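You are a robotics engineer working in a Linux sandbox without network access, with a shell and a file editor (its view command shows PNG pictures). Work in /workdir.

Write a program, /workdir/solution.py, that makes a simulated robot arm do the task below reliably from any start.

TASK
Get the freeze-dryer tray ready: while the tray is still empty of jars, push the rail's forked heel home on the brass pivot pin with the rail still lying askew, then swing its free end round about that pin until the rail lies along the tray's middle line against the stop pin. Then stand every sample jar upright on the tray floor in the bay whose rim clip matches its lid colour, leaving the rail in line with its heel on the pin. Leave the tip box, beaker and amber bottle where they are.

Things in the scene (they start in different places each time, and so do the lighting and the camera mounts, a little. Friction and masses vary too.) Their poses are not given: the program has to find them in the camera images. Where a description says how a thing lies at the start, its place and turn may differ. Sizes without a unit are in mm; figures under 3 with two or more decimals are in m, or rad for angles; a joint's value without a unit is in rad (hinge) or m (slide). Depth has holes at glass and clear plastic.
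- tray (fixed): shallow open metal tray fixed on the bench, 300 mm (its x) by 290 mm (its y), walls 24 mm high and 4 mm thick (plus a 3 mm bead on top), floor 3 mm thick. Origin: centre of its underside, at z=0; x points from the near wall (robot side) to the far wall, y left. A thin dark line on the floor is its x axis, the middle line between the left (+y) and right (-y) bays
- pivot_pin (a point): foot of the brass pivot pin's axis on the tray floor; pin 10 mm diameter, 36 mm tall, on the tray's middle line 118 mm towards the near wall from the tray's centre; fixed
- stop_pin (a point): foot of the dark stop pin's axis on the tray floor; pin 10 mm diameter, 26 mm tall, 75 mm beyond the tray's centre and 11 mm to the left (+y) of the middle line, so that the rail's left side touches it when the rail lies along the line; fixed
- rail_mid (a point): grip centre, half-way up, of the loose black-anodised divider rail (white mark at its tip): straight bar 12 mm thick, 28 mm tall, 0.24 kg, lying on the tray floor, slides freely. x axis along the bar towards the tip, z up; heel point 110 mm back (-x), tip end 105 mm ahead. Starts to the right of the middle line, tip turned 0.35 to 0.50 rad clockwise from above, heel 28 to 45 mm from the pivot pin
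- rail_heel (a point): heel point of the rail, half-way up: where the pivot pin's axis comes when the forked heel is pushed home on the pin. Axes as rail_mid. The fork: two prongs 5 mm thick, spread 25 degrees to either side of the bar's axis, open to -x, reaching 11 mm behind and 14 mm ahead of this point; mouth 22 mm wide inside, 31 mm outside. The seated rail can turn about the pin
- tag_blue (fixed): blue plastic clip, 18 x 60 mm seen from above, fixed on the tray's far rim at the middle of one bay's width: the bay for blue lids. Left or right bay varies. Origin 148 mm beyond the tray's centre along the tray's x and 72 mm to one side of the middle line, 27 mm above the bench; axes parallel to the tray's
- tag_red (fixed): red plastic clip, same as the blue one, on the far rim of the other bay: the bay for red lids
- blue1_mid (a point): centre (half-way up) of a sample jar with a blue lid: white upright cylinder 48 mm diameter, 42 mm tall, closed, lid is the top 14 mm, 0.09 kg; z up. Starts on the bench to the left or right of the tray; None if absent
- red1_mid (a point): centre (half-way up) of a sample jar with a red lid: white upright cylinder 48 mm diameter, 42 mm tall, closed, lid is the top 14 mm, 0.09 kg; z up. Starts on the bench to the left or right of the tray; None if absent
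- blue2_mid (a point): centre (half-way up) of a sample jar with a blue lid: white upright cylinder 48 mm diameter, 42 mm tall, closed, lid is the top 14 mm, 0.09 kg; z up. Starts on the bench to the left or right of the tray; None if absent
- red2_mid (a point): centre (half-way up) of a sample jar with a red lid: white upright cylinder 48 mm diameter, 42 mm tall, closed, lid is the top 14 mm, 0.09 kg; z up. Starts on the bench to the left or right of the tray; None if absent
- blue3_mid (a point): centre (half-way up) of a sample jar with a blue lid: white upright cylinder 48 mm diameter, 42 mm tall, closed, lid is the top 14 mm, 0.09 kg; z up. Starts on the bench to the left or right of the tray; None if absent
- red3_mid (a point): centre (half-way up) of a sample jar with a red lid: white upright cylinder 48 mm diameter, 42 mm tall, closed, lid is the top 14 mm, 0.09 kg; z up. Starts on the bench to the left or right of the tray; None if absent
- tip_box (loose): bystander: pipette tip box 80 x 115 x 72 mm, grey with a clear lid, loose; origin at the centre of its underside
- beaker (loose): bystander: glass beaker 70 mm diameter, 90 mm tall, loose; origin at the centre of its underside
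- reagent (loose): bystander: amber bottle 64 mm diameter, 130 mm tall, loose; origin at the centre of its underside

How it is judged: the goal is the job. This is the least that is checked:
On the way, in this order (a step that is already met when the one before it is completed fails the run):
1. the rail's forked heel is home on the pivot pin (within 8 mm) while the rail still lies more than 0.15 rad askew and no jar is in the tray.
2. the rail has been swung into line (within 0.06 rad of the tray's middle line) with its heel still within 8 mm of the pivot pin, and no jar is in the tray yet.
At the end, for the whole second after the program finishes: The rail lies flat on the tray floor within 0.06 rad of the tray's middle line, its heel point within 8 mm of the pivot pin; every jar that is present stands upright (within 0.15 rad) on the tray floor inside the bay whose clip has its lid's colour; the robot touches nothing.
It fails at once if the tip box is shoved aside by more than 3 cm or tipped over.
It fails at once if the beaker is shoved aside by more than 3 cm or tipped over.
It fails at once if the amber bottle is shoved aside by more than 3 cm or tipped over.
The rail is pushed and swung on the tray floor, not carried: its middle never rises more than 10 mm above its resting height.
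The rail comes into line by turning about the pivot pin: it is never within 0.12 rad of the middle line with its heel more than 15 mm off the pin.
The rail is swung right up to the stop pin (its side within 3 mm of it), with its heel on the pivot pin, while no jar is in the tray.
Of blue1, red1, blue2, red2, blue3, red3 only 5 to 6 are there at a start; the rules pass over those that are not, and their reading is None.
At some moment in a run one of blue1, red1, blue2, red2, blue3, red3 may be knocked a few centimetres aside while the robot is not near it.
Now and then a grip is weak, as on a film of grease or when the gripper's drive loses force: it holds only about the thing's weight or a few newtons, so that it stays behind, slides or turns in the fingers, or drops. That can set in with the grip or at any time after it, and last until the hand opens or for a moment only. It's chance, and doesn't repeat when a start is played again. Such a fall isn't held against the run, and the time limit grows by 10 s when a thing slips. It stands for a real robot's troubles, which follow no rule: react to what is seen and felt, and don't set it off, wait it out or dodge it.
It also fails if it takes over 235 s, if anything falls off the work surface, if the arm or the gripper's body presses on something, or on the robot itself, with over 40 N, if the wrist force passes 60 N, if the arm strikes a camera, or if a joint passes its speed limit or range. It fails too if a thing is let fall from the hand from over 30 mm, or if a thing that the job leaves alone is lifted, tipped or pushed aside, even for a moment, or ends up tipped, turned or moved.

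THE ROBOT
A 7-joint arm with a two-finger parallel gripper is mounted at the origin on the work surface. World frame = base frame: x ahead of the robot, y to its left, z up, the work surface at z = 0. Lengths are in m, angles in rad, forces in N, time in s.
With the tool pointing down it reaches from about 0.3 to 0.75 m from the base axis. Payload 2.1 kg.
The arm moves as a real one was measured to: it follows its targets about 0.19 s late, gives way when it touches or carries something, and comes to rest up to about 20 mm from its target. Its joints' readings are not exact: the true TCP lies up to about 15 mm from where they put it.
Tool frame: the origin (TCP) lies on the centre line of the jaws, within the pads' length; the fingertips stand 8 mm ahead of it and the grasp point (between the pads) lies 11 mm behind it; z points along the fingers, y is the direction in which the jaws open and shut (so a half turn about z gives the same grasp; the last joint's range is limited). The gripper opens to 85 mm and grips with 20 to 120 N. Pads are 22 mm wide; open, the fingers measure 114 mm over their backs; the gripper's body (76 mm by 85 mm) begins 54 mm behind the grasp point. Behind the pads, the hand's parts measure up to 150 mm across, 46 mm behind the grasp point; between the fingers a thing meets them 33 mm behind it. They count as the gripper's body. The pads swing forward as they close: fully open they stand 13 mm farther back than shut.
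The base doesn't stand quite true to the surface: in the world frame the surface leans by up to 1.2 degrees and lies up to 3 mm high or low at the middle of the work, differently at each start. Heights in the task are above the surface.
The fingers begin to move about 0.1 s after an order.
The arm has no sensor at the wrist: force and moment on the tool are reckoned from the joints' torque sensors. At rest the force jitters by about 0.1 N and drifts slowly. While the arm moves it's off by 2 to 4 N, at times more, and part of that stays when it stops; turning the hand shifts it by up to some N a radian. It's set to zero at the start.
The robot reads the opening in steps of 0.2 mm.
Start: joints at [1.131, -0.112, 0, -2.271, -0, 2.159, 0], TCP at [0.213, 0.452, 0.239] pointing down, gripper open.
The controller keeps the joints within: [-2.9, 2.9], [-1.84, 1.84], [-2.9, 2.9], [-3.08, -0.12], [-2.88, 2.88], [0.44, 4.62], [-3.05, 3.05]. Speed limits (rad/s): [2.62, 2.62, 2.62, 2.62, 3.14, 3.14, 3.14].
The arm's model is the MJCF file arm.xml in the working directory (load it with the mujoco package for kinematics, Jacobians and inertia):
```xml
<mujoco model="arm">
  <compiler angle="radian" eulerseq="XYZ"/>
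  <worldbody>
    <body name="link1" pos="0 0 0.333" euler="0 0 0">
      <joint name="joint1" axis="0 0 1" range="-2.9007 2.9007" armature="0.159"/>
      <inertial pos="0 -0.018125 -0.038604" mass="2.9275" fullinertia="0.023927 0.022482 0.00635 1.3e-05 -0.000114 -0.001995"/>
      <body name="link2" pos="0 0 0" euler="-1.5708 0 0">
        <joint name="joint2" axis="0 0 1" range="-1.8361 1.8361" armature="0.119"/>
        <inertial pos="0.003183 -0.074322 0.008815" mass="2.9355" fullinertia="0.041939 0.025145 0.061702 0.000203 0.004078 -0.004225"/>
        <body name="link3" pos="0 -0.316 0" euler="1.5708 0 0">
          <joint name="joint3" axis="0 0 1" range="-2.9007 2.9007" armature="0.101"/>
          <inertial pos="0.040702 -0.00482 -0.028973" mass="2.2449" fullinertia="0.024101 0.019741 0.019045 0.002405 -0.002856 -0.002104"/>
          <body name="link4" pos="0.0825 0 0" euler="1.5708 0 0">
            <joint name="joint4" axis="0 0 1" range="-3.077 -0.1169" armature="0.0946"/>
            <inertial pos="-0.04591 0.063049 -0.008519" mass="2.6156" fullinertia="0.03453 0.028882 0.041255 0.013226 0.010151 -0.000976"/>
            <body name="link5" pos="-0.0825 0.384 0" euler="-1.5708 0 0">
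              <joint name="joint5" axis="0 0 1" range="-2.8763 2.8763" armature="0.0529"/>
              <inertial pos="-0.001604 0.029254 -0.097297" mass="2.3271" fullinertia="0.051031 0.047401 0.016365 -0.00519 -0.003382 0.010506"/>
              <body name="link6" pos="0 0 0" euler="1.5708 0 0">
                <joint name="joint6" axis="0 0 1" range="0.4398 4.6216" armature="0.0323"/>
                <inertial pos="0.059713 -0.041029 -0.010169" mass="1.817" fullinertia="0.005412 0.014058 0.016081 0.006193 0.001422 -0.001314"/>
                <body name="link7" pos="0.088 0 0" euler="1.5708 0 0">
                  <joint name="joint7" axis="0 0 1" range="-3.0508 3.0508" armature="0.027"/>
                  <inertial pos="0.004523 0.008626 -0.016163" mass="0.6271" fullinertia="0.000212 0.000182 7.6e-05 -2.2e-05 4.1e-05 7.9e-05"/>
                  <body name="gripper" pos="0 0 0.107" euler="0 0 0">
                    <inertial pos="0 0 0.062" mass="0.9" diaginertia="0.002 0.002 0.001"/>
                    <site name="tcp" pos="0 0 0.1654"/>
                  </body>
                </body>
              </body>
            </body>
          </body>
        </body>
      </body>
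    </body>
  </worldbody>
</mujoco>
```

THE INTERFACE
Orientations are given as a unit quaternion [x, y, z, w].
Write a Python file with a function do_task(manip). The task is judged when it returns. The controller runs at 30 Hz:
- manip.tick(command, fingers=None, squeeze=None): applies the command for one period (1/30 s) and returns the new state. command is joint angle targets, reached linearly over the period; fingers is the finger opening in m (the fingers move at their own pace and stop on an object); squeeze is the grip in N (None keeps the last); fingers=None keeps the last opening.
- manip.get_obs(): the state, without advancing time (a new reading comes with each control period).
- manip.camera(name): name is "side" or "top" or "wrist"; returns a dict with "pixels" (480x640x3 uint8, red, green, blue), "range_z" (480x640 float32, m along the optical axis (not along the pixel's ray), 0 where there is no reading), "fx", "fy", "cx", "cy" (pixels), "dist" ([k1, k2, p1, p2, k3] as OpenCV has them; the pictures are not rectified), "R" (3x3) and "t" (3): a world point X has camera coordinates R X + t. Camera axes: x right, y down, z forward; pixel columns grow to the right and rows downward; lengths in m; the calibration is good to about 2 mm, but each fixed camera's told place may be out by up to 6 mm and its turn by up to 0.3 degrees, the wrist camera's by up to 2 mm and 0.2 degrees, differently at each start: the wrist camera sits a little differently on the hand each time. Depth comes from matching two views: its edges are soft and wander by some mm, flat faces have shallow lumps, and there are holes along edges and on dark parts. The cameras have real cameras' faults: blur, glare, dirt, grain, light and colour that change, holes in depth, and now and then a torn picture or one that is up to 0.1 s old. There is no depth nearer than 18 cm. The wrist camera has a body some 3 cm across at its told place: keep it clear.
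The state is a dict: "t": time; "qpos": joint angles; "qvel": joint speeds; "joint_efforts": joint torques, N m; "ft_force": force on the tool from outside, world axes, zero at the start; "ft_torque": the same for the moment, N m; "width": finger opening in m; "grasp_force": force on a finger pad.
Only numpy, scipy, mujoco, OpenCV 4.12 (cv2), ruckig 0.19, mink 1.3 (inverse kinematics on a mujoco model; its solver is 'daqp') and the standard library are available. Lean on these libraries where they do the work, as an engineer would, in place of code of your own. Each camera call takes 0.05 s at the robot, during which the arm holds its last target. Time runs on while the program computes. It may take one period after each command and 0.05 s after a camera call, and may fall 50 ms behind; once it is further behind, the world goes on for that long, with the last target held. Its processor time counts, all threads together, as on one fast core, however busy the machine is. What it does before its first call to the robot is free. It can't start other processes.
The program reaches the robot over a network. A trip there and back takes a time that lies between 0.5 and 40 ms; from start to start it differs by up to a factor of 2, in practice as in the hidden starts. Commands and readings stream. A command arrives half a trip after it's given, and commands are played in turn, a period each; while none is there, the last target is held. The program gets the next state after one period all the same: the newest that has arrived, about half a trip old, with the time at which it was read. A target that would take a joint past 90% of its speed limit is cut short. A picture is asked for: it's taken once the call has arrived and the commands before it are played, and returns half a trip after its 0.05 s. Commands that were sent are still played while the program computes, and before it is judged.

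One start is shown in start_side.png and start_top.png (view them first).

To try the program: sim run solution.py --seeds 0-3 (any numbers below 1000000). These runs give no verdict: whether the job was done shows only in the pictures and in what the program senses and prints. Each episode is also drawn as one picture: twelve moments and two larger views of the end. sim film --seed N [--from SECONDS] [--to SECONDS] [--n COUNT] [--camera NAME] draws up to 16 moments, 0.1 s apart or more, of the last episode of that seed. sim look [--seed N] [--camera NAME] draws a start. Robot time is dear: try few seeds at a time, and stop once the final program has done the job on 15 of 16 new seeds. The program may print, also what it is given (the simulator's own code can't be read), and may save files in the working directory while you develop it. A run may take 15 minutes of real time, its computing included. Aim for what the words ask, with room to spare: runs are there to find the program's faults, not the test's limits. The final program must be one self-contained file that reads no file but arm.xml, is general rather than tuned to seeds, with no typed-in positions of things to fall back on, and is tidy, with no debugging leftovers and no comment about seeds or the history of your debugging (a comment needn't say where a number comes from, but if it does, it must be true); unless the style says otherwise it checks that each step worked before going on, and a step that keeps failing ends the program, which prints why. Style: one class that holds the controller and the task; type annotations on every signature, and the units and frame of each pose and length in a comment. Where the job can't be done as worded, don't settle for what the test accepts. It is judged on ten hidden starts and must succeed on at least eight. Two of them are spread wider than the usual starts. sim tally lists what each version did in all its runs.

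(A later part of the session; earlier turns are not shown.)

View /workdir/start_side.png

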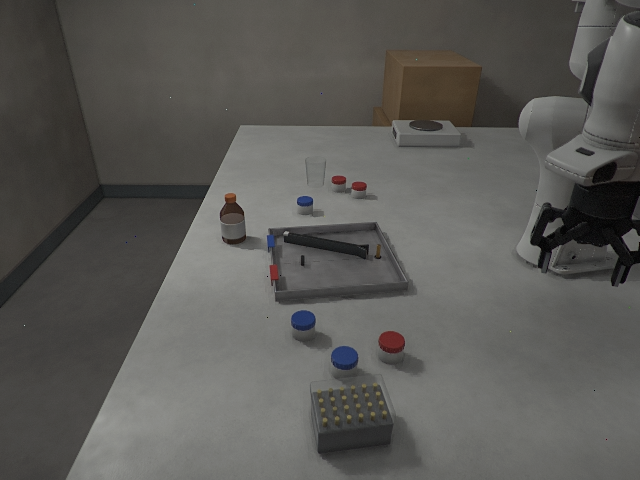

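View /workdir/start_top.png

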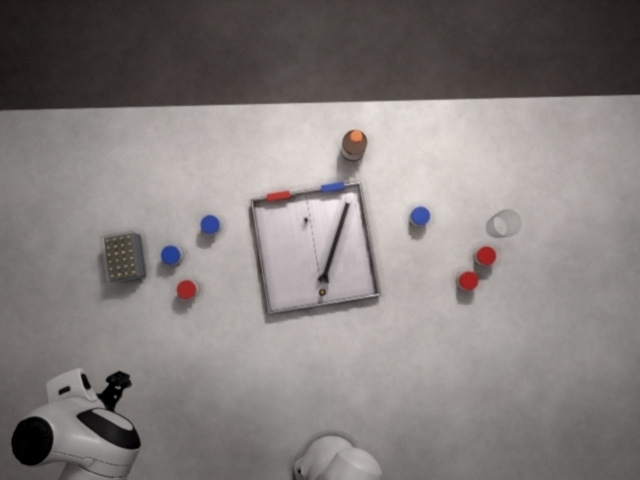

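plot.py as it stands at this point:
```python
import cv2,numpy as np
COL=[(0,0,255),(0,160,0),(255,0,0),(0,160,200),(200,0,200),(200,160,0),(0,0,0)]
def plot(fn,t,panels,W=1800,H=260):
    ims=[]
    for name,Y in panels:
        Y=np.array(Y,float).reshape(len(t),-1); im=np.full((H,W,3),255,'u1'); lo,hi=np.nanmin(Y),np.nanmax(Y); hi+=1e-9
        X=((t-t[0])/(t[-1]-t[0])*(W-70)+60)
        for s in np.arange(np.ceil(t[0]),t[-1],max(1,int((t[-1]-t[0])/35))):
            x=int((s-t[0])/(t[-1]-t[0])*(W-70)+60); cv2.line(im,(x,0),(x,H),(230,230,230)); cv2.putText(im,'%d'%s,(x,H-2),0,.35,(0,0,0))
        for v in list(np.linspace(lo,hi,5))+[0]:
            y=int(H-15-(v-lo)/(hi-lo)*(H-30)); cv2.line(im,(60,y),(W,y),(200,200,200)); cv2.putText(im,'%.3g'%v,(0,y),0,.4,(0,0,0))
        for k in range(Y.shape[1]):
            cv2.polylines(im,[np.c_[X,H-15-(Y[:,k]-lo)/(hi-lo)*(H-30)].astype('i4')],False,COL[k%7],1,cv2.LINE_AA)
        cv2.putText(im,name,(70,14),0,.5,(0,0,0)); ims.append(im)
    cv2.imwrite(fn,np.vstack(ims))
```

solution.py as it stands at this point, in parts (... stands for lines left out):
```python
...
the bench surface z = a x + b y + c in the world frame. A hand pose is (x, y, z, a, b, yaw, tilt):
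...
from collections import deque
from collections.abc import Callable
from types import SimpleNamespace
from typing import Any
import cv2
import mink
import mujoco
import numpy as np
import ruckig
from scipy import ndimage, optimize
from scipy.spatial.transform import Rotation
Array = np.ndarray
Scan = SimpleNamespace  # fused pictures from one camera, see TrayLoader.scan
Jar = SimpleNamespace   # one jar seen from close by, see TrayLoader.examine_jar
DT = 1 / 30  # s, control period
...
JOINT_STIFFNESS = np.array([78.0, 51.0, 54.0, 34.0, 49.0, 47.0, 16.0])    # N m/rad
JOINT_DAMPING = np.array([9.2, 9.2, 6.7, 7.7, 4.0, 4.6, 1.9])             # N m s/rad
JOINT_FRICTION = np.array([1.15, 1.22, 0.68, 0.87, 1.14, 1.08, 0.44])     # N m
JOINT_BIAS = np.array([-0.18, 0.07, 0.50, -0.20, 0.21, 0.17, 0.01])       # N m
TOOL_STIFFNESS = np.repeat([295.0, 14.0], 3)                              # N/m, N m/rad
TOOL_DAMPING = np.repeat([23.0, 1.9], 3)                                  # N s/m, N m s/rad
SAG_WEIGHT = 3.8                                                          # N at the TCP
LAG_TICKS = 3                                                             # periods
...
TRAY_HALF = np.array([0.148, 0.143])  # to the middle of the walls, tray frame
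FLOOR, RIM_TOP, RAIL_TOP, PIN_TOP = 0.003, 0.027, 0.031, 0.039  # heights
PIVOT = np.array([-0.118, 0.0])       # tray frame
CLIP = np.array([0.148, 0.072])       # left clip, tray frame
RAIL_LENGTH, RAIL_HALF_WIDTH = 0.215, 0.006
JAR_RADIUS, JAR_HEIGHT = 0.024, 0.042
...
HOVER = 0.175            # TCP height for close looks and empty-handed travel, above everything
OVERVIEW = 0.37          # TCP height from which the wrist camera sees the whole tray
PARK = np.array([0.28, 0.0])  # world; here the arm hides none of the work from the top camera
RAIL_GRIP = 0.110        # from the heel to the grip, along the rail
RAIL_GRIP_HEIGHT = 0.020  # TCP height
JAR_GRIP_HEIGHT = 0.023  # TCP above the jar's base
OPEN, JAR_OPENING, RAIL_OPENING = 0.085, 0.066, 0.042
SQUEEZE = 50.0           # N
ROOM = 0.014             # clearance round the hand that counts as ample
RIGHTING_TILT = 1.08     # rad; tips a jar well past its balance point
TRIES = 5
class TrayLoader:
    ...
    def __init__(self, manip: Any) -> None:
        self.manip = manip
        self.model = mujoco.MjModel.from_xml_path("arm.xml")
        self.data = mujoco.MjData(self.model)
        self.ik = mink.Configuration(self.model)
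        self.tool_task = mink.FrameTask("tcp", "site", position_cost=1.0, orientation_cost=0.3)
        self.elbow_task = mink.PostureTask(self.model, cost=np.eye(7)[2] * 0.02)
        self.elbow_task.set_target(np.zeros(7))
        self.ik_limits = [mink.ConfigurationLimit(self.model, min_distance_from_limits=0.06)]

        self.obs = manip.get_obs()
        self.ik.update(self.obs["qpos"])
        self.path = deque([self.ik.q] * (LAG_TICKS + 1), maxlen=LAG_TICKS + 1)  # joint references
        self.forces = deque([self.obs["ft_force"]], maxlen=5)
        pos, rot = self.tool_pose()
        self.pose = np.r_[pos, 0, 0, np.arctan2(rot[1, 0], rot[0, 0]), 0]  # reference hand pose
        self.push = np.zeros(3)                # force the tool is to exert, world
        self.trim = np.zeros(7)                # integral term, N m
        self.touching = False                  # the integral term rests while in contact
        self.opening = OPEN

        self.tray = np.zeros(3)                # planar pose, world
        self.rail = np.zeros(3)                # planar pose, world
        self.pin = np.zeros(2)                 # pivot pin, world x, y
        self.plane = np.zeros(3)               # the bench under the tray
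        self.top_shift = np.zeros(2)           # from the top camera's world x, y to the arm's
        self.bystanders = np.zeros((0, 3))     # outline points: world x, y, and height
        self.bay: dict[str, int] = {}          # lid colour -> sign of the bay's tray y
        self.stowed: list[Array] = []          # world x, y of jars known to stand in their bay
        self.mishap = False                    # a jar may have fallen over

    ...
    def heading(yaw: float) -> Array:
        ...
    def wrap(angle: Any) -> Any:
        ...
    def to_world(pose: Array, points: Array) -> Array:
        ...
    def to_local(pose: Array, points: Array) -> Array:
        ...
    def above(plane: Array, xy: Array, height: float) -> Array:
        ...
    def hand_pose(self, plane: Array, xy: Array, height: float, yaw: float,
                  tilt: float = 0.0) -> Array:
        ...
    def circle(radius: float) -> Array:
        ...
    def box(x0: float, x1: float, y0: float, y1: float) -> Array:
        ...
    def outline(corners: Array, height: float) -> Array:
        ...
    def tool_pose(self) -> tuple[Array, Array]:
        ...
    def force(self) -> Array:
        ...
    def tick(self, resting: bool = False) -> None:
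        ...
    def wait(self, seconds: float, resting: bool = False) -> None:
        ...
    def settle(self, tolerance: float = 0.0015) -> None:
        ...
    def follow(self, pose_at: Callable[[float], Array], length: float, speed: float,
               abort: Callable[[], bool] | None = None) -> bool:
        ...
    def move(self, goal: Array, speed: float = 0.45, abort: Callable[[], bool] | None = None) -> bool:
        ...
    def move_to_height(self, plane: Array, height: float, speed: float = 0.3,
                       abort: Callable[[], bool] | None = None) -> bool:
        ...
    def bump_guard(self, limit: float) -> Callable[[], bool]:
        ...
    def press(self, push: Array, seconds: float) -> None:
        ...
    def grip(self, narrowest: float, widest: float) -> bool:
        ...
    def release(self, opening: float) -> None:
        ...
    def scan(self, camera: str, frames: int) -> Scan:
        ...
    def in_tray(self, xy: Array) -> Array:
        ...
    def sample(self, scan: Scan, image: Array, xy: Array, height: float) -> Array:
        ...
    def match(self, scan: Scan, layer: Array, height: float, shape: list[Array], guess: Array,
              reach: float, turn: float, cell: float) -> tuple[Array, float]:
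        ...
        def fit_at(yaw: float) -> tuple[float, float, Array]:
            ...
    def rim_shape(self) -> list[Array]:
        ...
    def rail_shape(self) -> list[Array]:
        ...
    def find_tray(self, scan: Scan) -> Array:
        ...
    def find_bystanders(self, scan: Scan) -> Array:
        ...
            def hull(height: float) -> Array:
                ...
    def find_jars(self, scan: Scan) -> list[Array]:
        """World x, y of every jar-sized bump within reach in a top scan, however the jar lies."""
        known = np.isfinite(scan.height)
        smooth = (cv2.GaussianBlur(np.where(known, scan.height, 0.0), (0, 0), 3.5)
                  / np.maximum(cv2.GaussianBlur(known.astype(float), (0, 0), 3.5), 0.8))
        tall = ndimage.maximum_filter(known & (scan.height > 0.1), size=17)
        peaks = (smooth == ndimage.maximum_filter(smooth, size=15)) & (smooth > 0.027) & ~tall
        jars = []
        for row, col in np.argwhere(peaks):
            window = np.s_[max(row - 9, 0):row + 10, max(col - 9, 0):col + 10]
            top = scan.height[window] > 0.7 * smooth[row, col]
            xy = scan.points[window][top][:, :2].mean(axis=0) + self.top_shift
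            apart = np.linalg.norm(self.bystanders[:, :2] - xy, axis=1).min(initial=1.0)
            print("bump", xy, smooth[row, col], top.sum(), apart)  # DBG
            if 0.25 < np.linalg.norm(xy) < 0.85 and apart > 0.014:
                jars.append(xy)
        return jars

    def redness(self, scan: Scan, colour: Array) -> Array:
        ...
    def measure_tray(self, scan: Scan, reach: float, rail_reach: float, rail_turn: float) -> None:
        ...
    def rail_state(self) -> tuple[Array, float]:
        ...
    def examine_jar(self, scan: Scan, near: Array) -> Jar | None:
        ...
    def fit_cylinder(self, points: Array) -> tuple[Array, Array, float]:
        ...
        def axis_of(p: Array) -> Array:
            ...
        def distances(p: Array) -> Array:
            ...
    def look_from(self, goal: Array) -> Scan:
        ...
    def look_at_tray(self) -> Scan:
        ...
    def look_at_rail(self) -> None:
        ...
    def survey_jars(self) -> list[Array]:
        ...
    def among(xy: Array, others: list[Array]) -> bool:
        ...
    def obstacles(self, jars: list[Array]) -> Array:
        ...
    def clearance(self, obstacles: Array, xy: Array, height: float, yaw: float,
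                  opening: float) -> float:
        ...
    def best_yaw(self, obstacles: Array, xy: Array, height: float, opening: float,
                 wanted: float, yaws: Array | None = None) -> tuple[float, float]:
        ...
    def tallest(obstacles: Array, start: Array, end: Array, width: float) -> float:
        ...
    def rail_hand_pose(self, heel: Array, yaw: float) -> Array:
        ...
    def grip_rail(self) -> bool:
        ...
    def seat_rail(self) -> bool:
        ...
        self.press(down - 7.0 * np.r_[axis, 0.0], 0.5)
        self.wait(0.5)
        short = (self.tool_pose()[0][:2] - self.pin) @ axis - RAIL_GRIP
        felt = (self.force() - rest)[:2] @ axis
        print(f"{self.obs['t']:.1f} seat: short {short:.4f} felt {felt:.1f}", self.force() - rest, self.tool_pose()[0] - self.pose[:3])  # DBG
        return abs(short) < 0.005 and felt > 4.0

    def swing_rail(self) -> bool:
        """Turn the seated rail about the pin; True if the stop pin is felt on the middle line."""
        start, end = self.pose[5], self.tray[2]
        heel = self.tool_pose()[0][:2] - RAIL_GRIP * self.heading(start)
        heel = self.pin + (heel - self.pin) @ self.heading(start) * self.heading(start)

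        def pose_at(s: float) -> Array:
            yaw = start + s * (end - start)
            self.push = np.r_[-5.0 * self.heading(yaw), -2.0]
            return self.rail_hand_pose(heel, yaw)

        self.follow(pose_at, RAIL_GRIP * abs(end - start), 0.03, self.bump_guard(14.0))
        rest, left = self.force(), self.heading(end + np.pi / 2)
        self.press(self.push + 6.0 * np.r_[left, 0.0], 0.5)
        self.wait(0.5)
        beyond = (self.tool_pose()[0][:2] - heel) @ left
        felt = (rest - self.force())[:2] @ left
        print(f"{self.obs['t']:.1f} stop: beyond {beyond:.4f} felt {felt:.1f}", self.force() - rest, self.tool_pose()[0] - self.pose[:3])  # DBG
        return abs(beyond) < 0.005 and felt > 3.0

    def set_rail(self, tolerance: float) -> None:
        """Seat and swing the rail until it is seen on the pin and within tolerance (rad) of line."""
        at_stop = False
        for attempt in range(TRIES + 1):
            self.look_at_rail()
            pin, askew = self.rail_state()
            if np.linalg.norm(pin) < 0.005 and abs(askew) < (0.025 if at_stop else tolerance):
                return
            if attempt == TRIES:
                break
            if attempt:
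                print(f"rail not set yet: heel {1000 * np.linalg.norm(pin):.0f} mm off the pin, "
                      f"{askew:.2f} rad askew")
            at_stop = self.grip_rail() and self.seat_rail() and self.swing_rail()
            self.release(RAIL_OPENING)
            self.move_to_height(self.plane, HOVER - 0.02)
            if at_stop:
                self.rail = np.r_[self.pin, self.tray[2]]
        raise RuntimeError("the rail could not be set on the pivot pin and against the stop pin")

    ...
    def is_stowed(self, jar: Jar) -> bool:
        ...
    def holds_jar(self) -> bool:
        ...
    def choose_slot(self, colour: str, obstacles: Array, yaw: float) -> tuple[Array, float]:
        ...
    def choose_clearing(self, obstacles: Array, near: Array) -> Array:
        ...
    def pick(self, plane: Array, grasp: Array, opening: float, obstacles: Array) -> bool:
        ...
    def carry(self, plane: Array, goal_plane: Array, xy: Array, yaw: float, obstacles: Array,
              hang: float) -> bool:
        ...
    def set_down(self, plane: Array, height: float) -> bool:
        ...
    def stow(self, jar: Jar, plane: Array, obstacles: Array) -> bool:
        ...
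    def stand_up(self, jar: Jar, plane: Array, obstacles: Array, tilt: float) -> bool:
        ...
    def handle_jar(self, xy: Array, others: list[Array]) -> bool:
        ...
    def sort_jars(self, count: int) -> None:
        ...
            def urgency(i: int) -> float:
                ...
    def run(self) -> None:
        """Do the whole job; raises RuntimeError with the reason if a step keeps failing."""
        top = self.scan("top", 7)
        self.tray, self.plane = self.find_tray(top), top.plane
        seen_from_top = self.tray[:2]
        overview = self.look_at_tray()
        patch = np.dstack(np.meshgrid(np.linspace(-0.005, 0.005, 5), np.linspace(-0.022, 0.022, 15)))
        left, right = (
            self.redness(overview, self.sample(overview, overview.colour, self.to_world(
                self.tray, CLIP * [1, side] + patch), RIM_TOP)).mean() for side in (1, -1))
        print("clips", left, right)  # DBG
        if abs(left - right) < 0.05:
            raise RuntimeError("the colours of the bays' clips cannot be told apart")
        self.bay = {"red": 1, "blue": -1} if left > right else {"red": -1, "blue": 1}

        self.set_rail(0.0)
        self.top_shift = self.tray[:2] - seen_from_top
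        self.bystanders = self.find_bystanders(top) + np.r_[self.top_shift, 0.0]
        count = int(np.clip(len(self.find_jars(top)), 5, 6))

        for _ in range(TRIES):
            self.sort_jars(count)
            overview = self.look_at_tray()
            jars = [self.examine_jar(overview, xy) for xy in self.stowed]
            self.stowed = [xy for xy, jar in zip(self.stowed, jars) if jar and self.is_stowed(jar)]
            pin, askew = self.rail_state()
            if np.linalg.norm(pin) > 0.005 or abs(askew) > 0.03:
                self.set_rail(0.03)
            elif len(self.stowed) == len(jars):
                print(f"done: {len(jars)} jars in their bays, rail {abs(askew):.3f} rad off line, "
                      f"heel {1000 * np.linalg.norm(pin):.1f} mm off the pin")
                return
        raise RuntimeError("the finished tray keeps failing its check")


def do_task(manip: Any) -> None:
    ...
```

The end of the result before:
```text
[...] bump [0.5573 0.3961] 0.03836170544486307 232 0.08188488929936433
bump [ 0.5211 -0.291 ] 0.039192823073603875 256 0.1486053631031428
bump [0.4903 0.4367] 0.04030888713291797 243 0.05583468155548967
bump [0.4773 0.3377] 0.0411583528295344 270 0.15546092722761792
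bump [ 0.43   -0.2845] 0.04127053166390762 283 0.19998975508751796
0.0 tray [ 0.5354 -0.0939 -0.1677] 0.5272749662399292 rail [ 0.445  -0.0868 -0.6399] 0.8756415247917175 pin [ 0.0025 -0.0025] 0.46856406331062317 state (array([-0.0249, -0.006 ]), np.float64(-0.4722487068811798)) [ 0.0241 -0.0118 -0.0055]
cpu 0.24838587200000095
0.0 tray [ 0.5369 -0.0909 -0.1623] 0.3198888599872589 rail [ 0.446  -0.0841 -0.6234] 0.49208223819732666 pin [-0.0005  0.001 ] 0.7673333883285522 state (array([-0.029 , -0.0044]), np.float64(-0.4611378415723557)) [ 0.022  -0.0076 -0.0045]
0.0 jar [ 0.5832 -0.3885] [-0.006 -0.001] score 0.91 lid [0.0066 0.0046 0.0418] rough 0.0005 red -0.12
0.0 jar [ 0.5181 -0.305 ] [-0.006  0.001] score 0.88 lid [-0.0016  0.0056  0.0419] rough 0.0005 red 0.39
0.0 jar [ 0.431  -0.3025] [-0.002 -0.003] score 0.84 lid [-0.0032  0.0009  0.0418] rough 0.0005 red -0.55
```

```bash
cd /workdir; python - <<'E'
s=open('solution.py').read()
s=s.replace("self.top_shift = np.zeros(2)           # from the top camera's world x, y to the arm's","self.top_frame = np.zeros(3)           # planar pose of the top camera's world frame")
s=s.replace("xy = scan.points[window][top][:, :2].mean(axis=0) + self.top_shift","xy = self.to_world(self.top_frame, scan.points[window][top][:, :2].mean(axis=0))")
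s=s.replace("apart > 0.014","apart > 0.017")
s=s.replace('''        self.top_shift = self.tray[:2] - seen_from_top
        self.bystanders = self.find_bystanders(top) + np.r_[self.top_shift, 0.0]
''','''        # The two cameras disagree mostly by a turn about the base.
        turn = np.arctan2(*self.tray[1::-1]) - np.arctan2(*seen_from_top[::-1])
        self.top_frame = np.r_[self.to_world(np.r_[self.tray[:2], turn], -seen_from_top), turn]
        self.bystanders = self.find_bystanders(top)
        self.bystanders[:, :2] = self.to_world(self.top_frame, self.bystanders[:, :2])
''')
open('solution.py','w').write(s)
E
cat > tail.py <<'E'

def do_task(manip):
    import pickle,time,traceback
    np.set_printoptions(precision=4,suppress=True,linewidth=200)
    T=TrayLoader(manip); log=[]; shots=[]; tk=T.tick; H=[T.pose[:3]]*3
    def tick(*a,**k):
        tk(*a,**k); H.append(T.pose[:3]); p,R=T.tool_pose(); o=T.obs
        log.append((o['t'],*(p-H[-4])*1e3,*o['ft_force'],*p,o['width'],o['grasp_force'],*T.trim,*o['qpos']))
    T.tick=tick; sc=T.scan
    def scan(n,f):
        s=sc(n,f); shots.append((T.obs['t'],n,s.colour.astype('u1'),s.height.astype('f2'))); return s
    T.scan=scan
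    HOOK(T,shots)
    try: T.run()
    except RuntimeError as e: print('stopped:',e)
    finally: pickle.dump((np.array(log),shots),open('d/run_%d.pkl'%(time.time()*1000%1e8),'wb'))
E
cat > hook0.py <<'E'

def HOOK(T,shots):
    def after(name):
        f=getattr(T,name)
        def g(*a,**k):
            r=f(*a,**k); shots.append((T.obs['t'],name,T.manip.camera('wrist')['pixels'],None)); return r
        setattr(T,name,g)
    for n in ('grip_rail','seat_rail','swing_rail'): after(n)
E
cat > go.sh <<'E'
#!/bin/bash
# go.sh hook seed...
h=$1; shift; cat solution.py $h tail.py > dev.py
for s in "$@"; do sim run dev.py --seeds $s-$s; mv d/run_*.pkl d/r$s.pkl; done
E
cat > show.py <<'E'
import sys,pickle,numpy as np,cv2
from plot import plot
L,shots=pickle.load(open(f'd/r{sys.argv[1]}.pkl','rb')); a,b=(float(x) for x in sys.argv[2:4])
L=L[(L[:,0]>a)&(L[:,0]<b)]
plot('d/p0.png',L[:,0],[('err',np.clip(L[:,1:4],-15,15)),('F',L[:,4:7]),('z',L[:,9]),('w',L[:,10]),('gf',L[:,11]),('trim',L[:,12:19])],H=200)
ims=[]
for t,n,c,h in shots:
    if a<t<b:
        c=c[...,::-1].copy(); cv2.putText(c,f'{t:.1f} {n}',(5,25),0,.8,(0,255,0),2); ims.append(c)
        if h is not None and len(sys.argv)>4:
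            h=h.astype('f4'); m=cv2.applyColorMap(np.clip(np.nan_to_num(h+.01)/.08*255,0,255).astype('u1'),cv2.COLORMAP_JET); m[np.isnan(h)]=0; ims.append(m)
while len(ims)%4: ims.append(ims[0]*0)
cv2.imwrite('d/a.png',cv2.resize(np.vstack([np.hstack(ims[i:i+4]) for i in range(0,len(ims),4)]),None,fx=.7,fy=.7,interpolation=cv2.INTER_AREA))
E
chmod +x go.sh; time ./go.sh hook0.py 1; python show.py 1 0 45
```

```text
seed 1: ran (50.94 s, 2.07 s of it while the program computed)
  peaks (forces smoothed over 0.04 s; joint_speed as a share of its limit): {'wrist_N': 6.24, 'joint_speed': 0.35}
  printed:
    top tray [0.5413 0.0856 0.1226] 0.45280781388282776
    2.9 tray [0.5578 0.0601 0.0956] 0.6911630630493164 rail [ 0.4783  0.0358 -0.3983] 0.8375205993652344 pin [-0.0005  0.0015] 0.43403512239456177 state (array([-0.0411, -0.0015]), np.float64(-0.4938868235387255)) [ 0.0024 -0.0136  0.0044]
    clips 0.7693202 -0.5576777
    5.0 tray [0.5548 0.0646 0.1064] 0.3661472797393799 rail [ 0.4757  0.0372 -0.3818] 0.9069254994392395 pin [0.001 0.001] 0.793933629989624 state (array([-0.0405,  0.0008]), np.float64(-0.4881854873942877)) [ 0.0004 -0.0139  0.0049]
    11.2 seat: short -0.0020 felt 3.5 [3.7394 0.0398 3.9202] [-0.0008  0.0033 -0.0028]
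    14.0 tray [0.5548 0.0646 0.1064] 0.365850567817688 rail [ 0.4397  0.0512 -0.3818] 0.9066217541694641 pin [0.0015 0.001 ] 0.9354081749916077 state (array([-0.0014,  0.0014]), np.float64(-0.4881854873942877)) [ 0.0007 -0.0136  0.0048]
    rail not set yet: heel 2 mm off the pin, -0.49 rad askew
    19.8 seat: short 0.0001 felt 1.8 [ 0.9536 -2.5414  6.7147] [ 0.0008  0.0017 -0.001 ]
    22.7 tray [0.5548 0.0646 0.1064] 0.42188191413879395 rail [ 0.44    0.0509 -0.3884] 0.9044054746627808 pin [0.0015 0.001 ] 0.8082595467567444 state (array([-0.0018,  0.0017]), np.float64(-0.49479364518357194)) [ 0.0003 -0.0117  0.0056]
    rail not set yet: heel 2 mm off the pin, -0.49 rad askew
    28.1 seat: short -0.0002 felt 1.3 [ 0.848  -1.4711  7.935 ] [ 0.0007  0.0023 -0.0009]
    31.0 tray [0.5548 0.0646 0.1064] 0.4289059340953827 rail [ 0.4383  0.0528 -0.3983] 0.9044837355613708 pin [0.001 0.001] 0.8390743732452393 state (array([-0.    ,  0.0003]), np.float64(-0.5047058818674985)) [ 0.0001 -0.0119  0.0057]
    rail not set yet: heel 0 mm off the pin, -0.50 rad askew
    36.8 seat: short 0.0003 felt 0.8 [ 0.1197 -1.6932  6.9177] [ 0.0011  0.0019 -0.0011]
    39.7 tray [0.5548 0.0646 0.1064] 0.42113813757896423 rail [ 0.4396  0.0514 -0.4049] 0.8954963088035583 pin [0.001 0.001] 0.7771984934806824 state (array([-0.0017,  0.0011]), np.float64(-0.5113140396567828)) [ 0.0003 -0.0118  0.0056]
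    rail not set yet: heel 2 mm off the pin, -0.51 rad askew
    46.2 seat: short -0.0001 felt 2.3 [ 1.6142 -1.9934  5.9432] [ 0.0008  0.0021 -0.001 ]
    49.1 tray [0.5548 0.0646 0.1064] 0.41347336769104004 rail [ 0.4381  0.0527 -0.4181] 0.8964871764183044 pin [0.001 0.001] 0.8046046495437622 state (array([0.0001, 0.0005]), np.float64(-0.5245303552353513)) [ 0.0003 -0.0118  0.0056]
    stopped: the rail could not be set on the pivot pin and against the stop pin
seed 1 drawn, picture: /workdir/pics/film_20_1.png
1 run

real	1m0.535s
user	0m0.030s
sys	0m0.009s
```

View /workdir/d/p0.png

View /workdir/d/a.png

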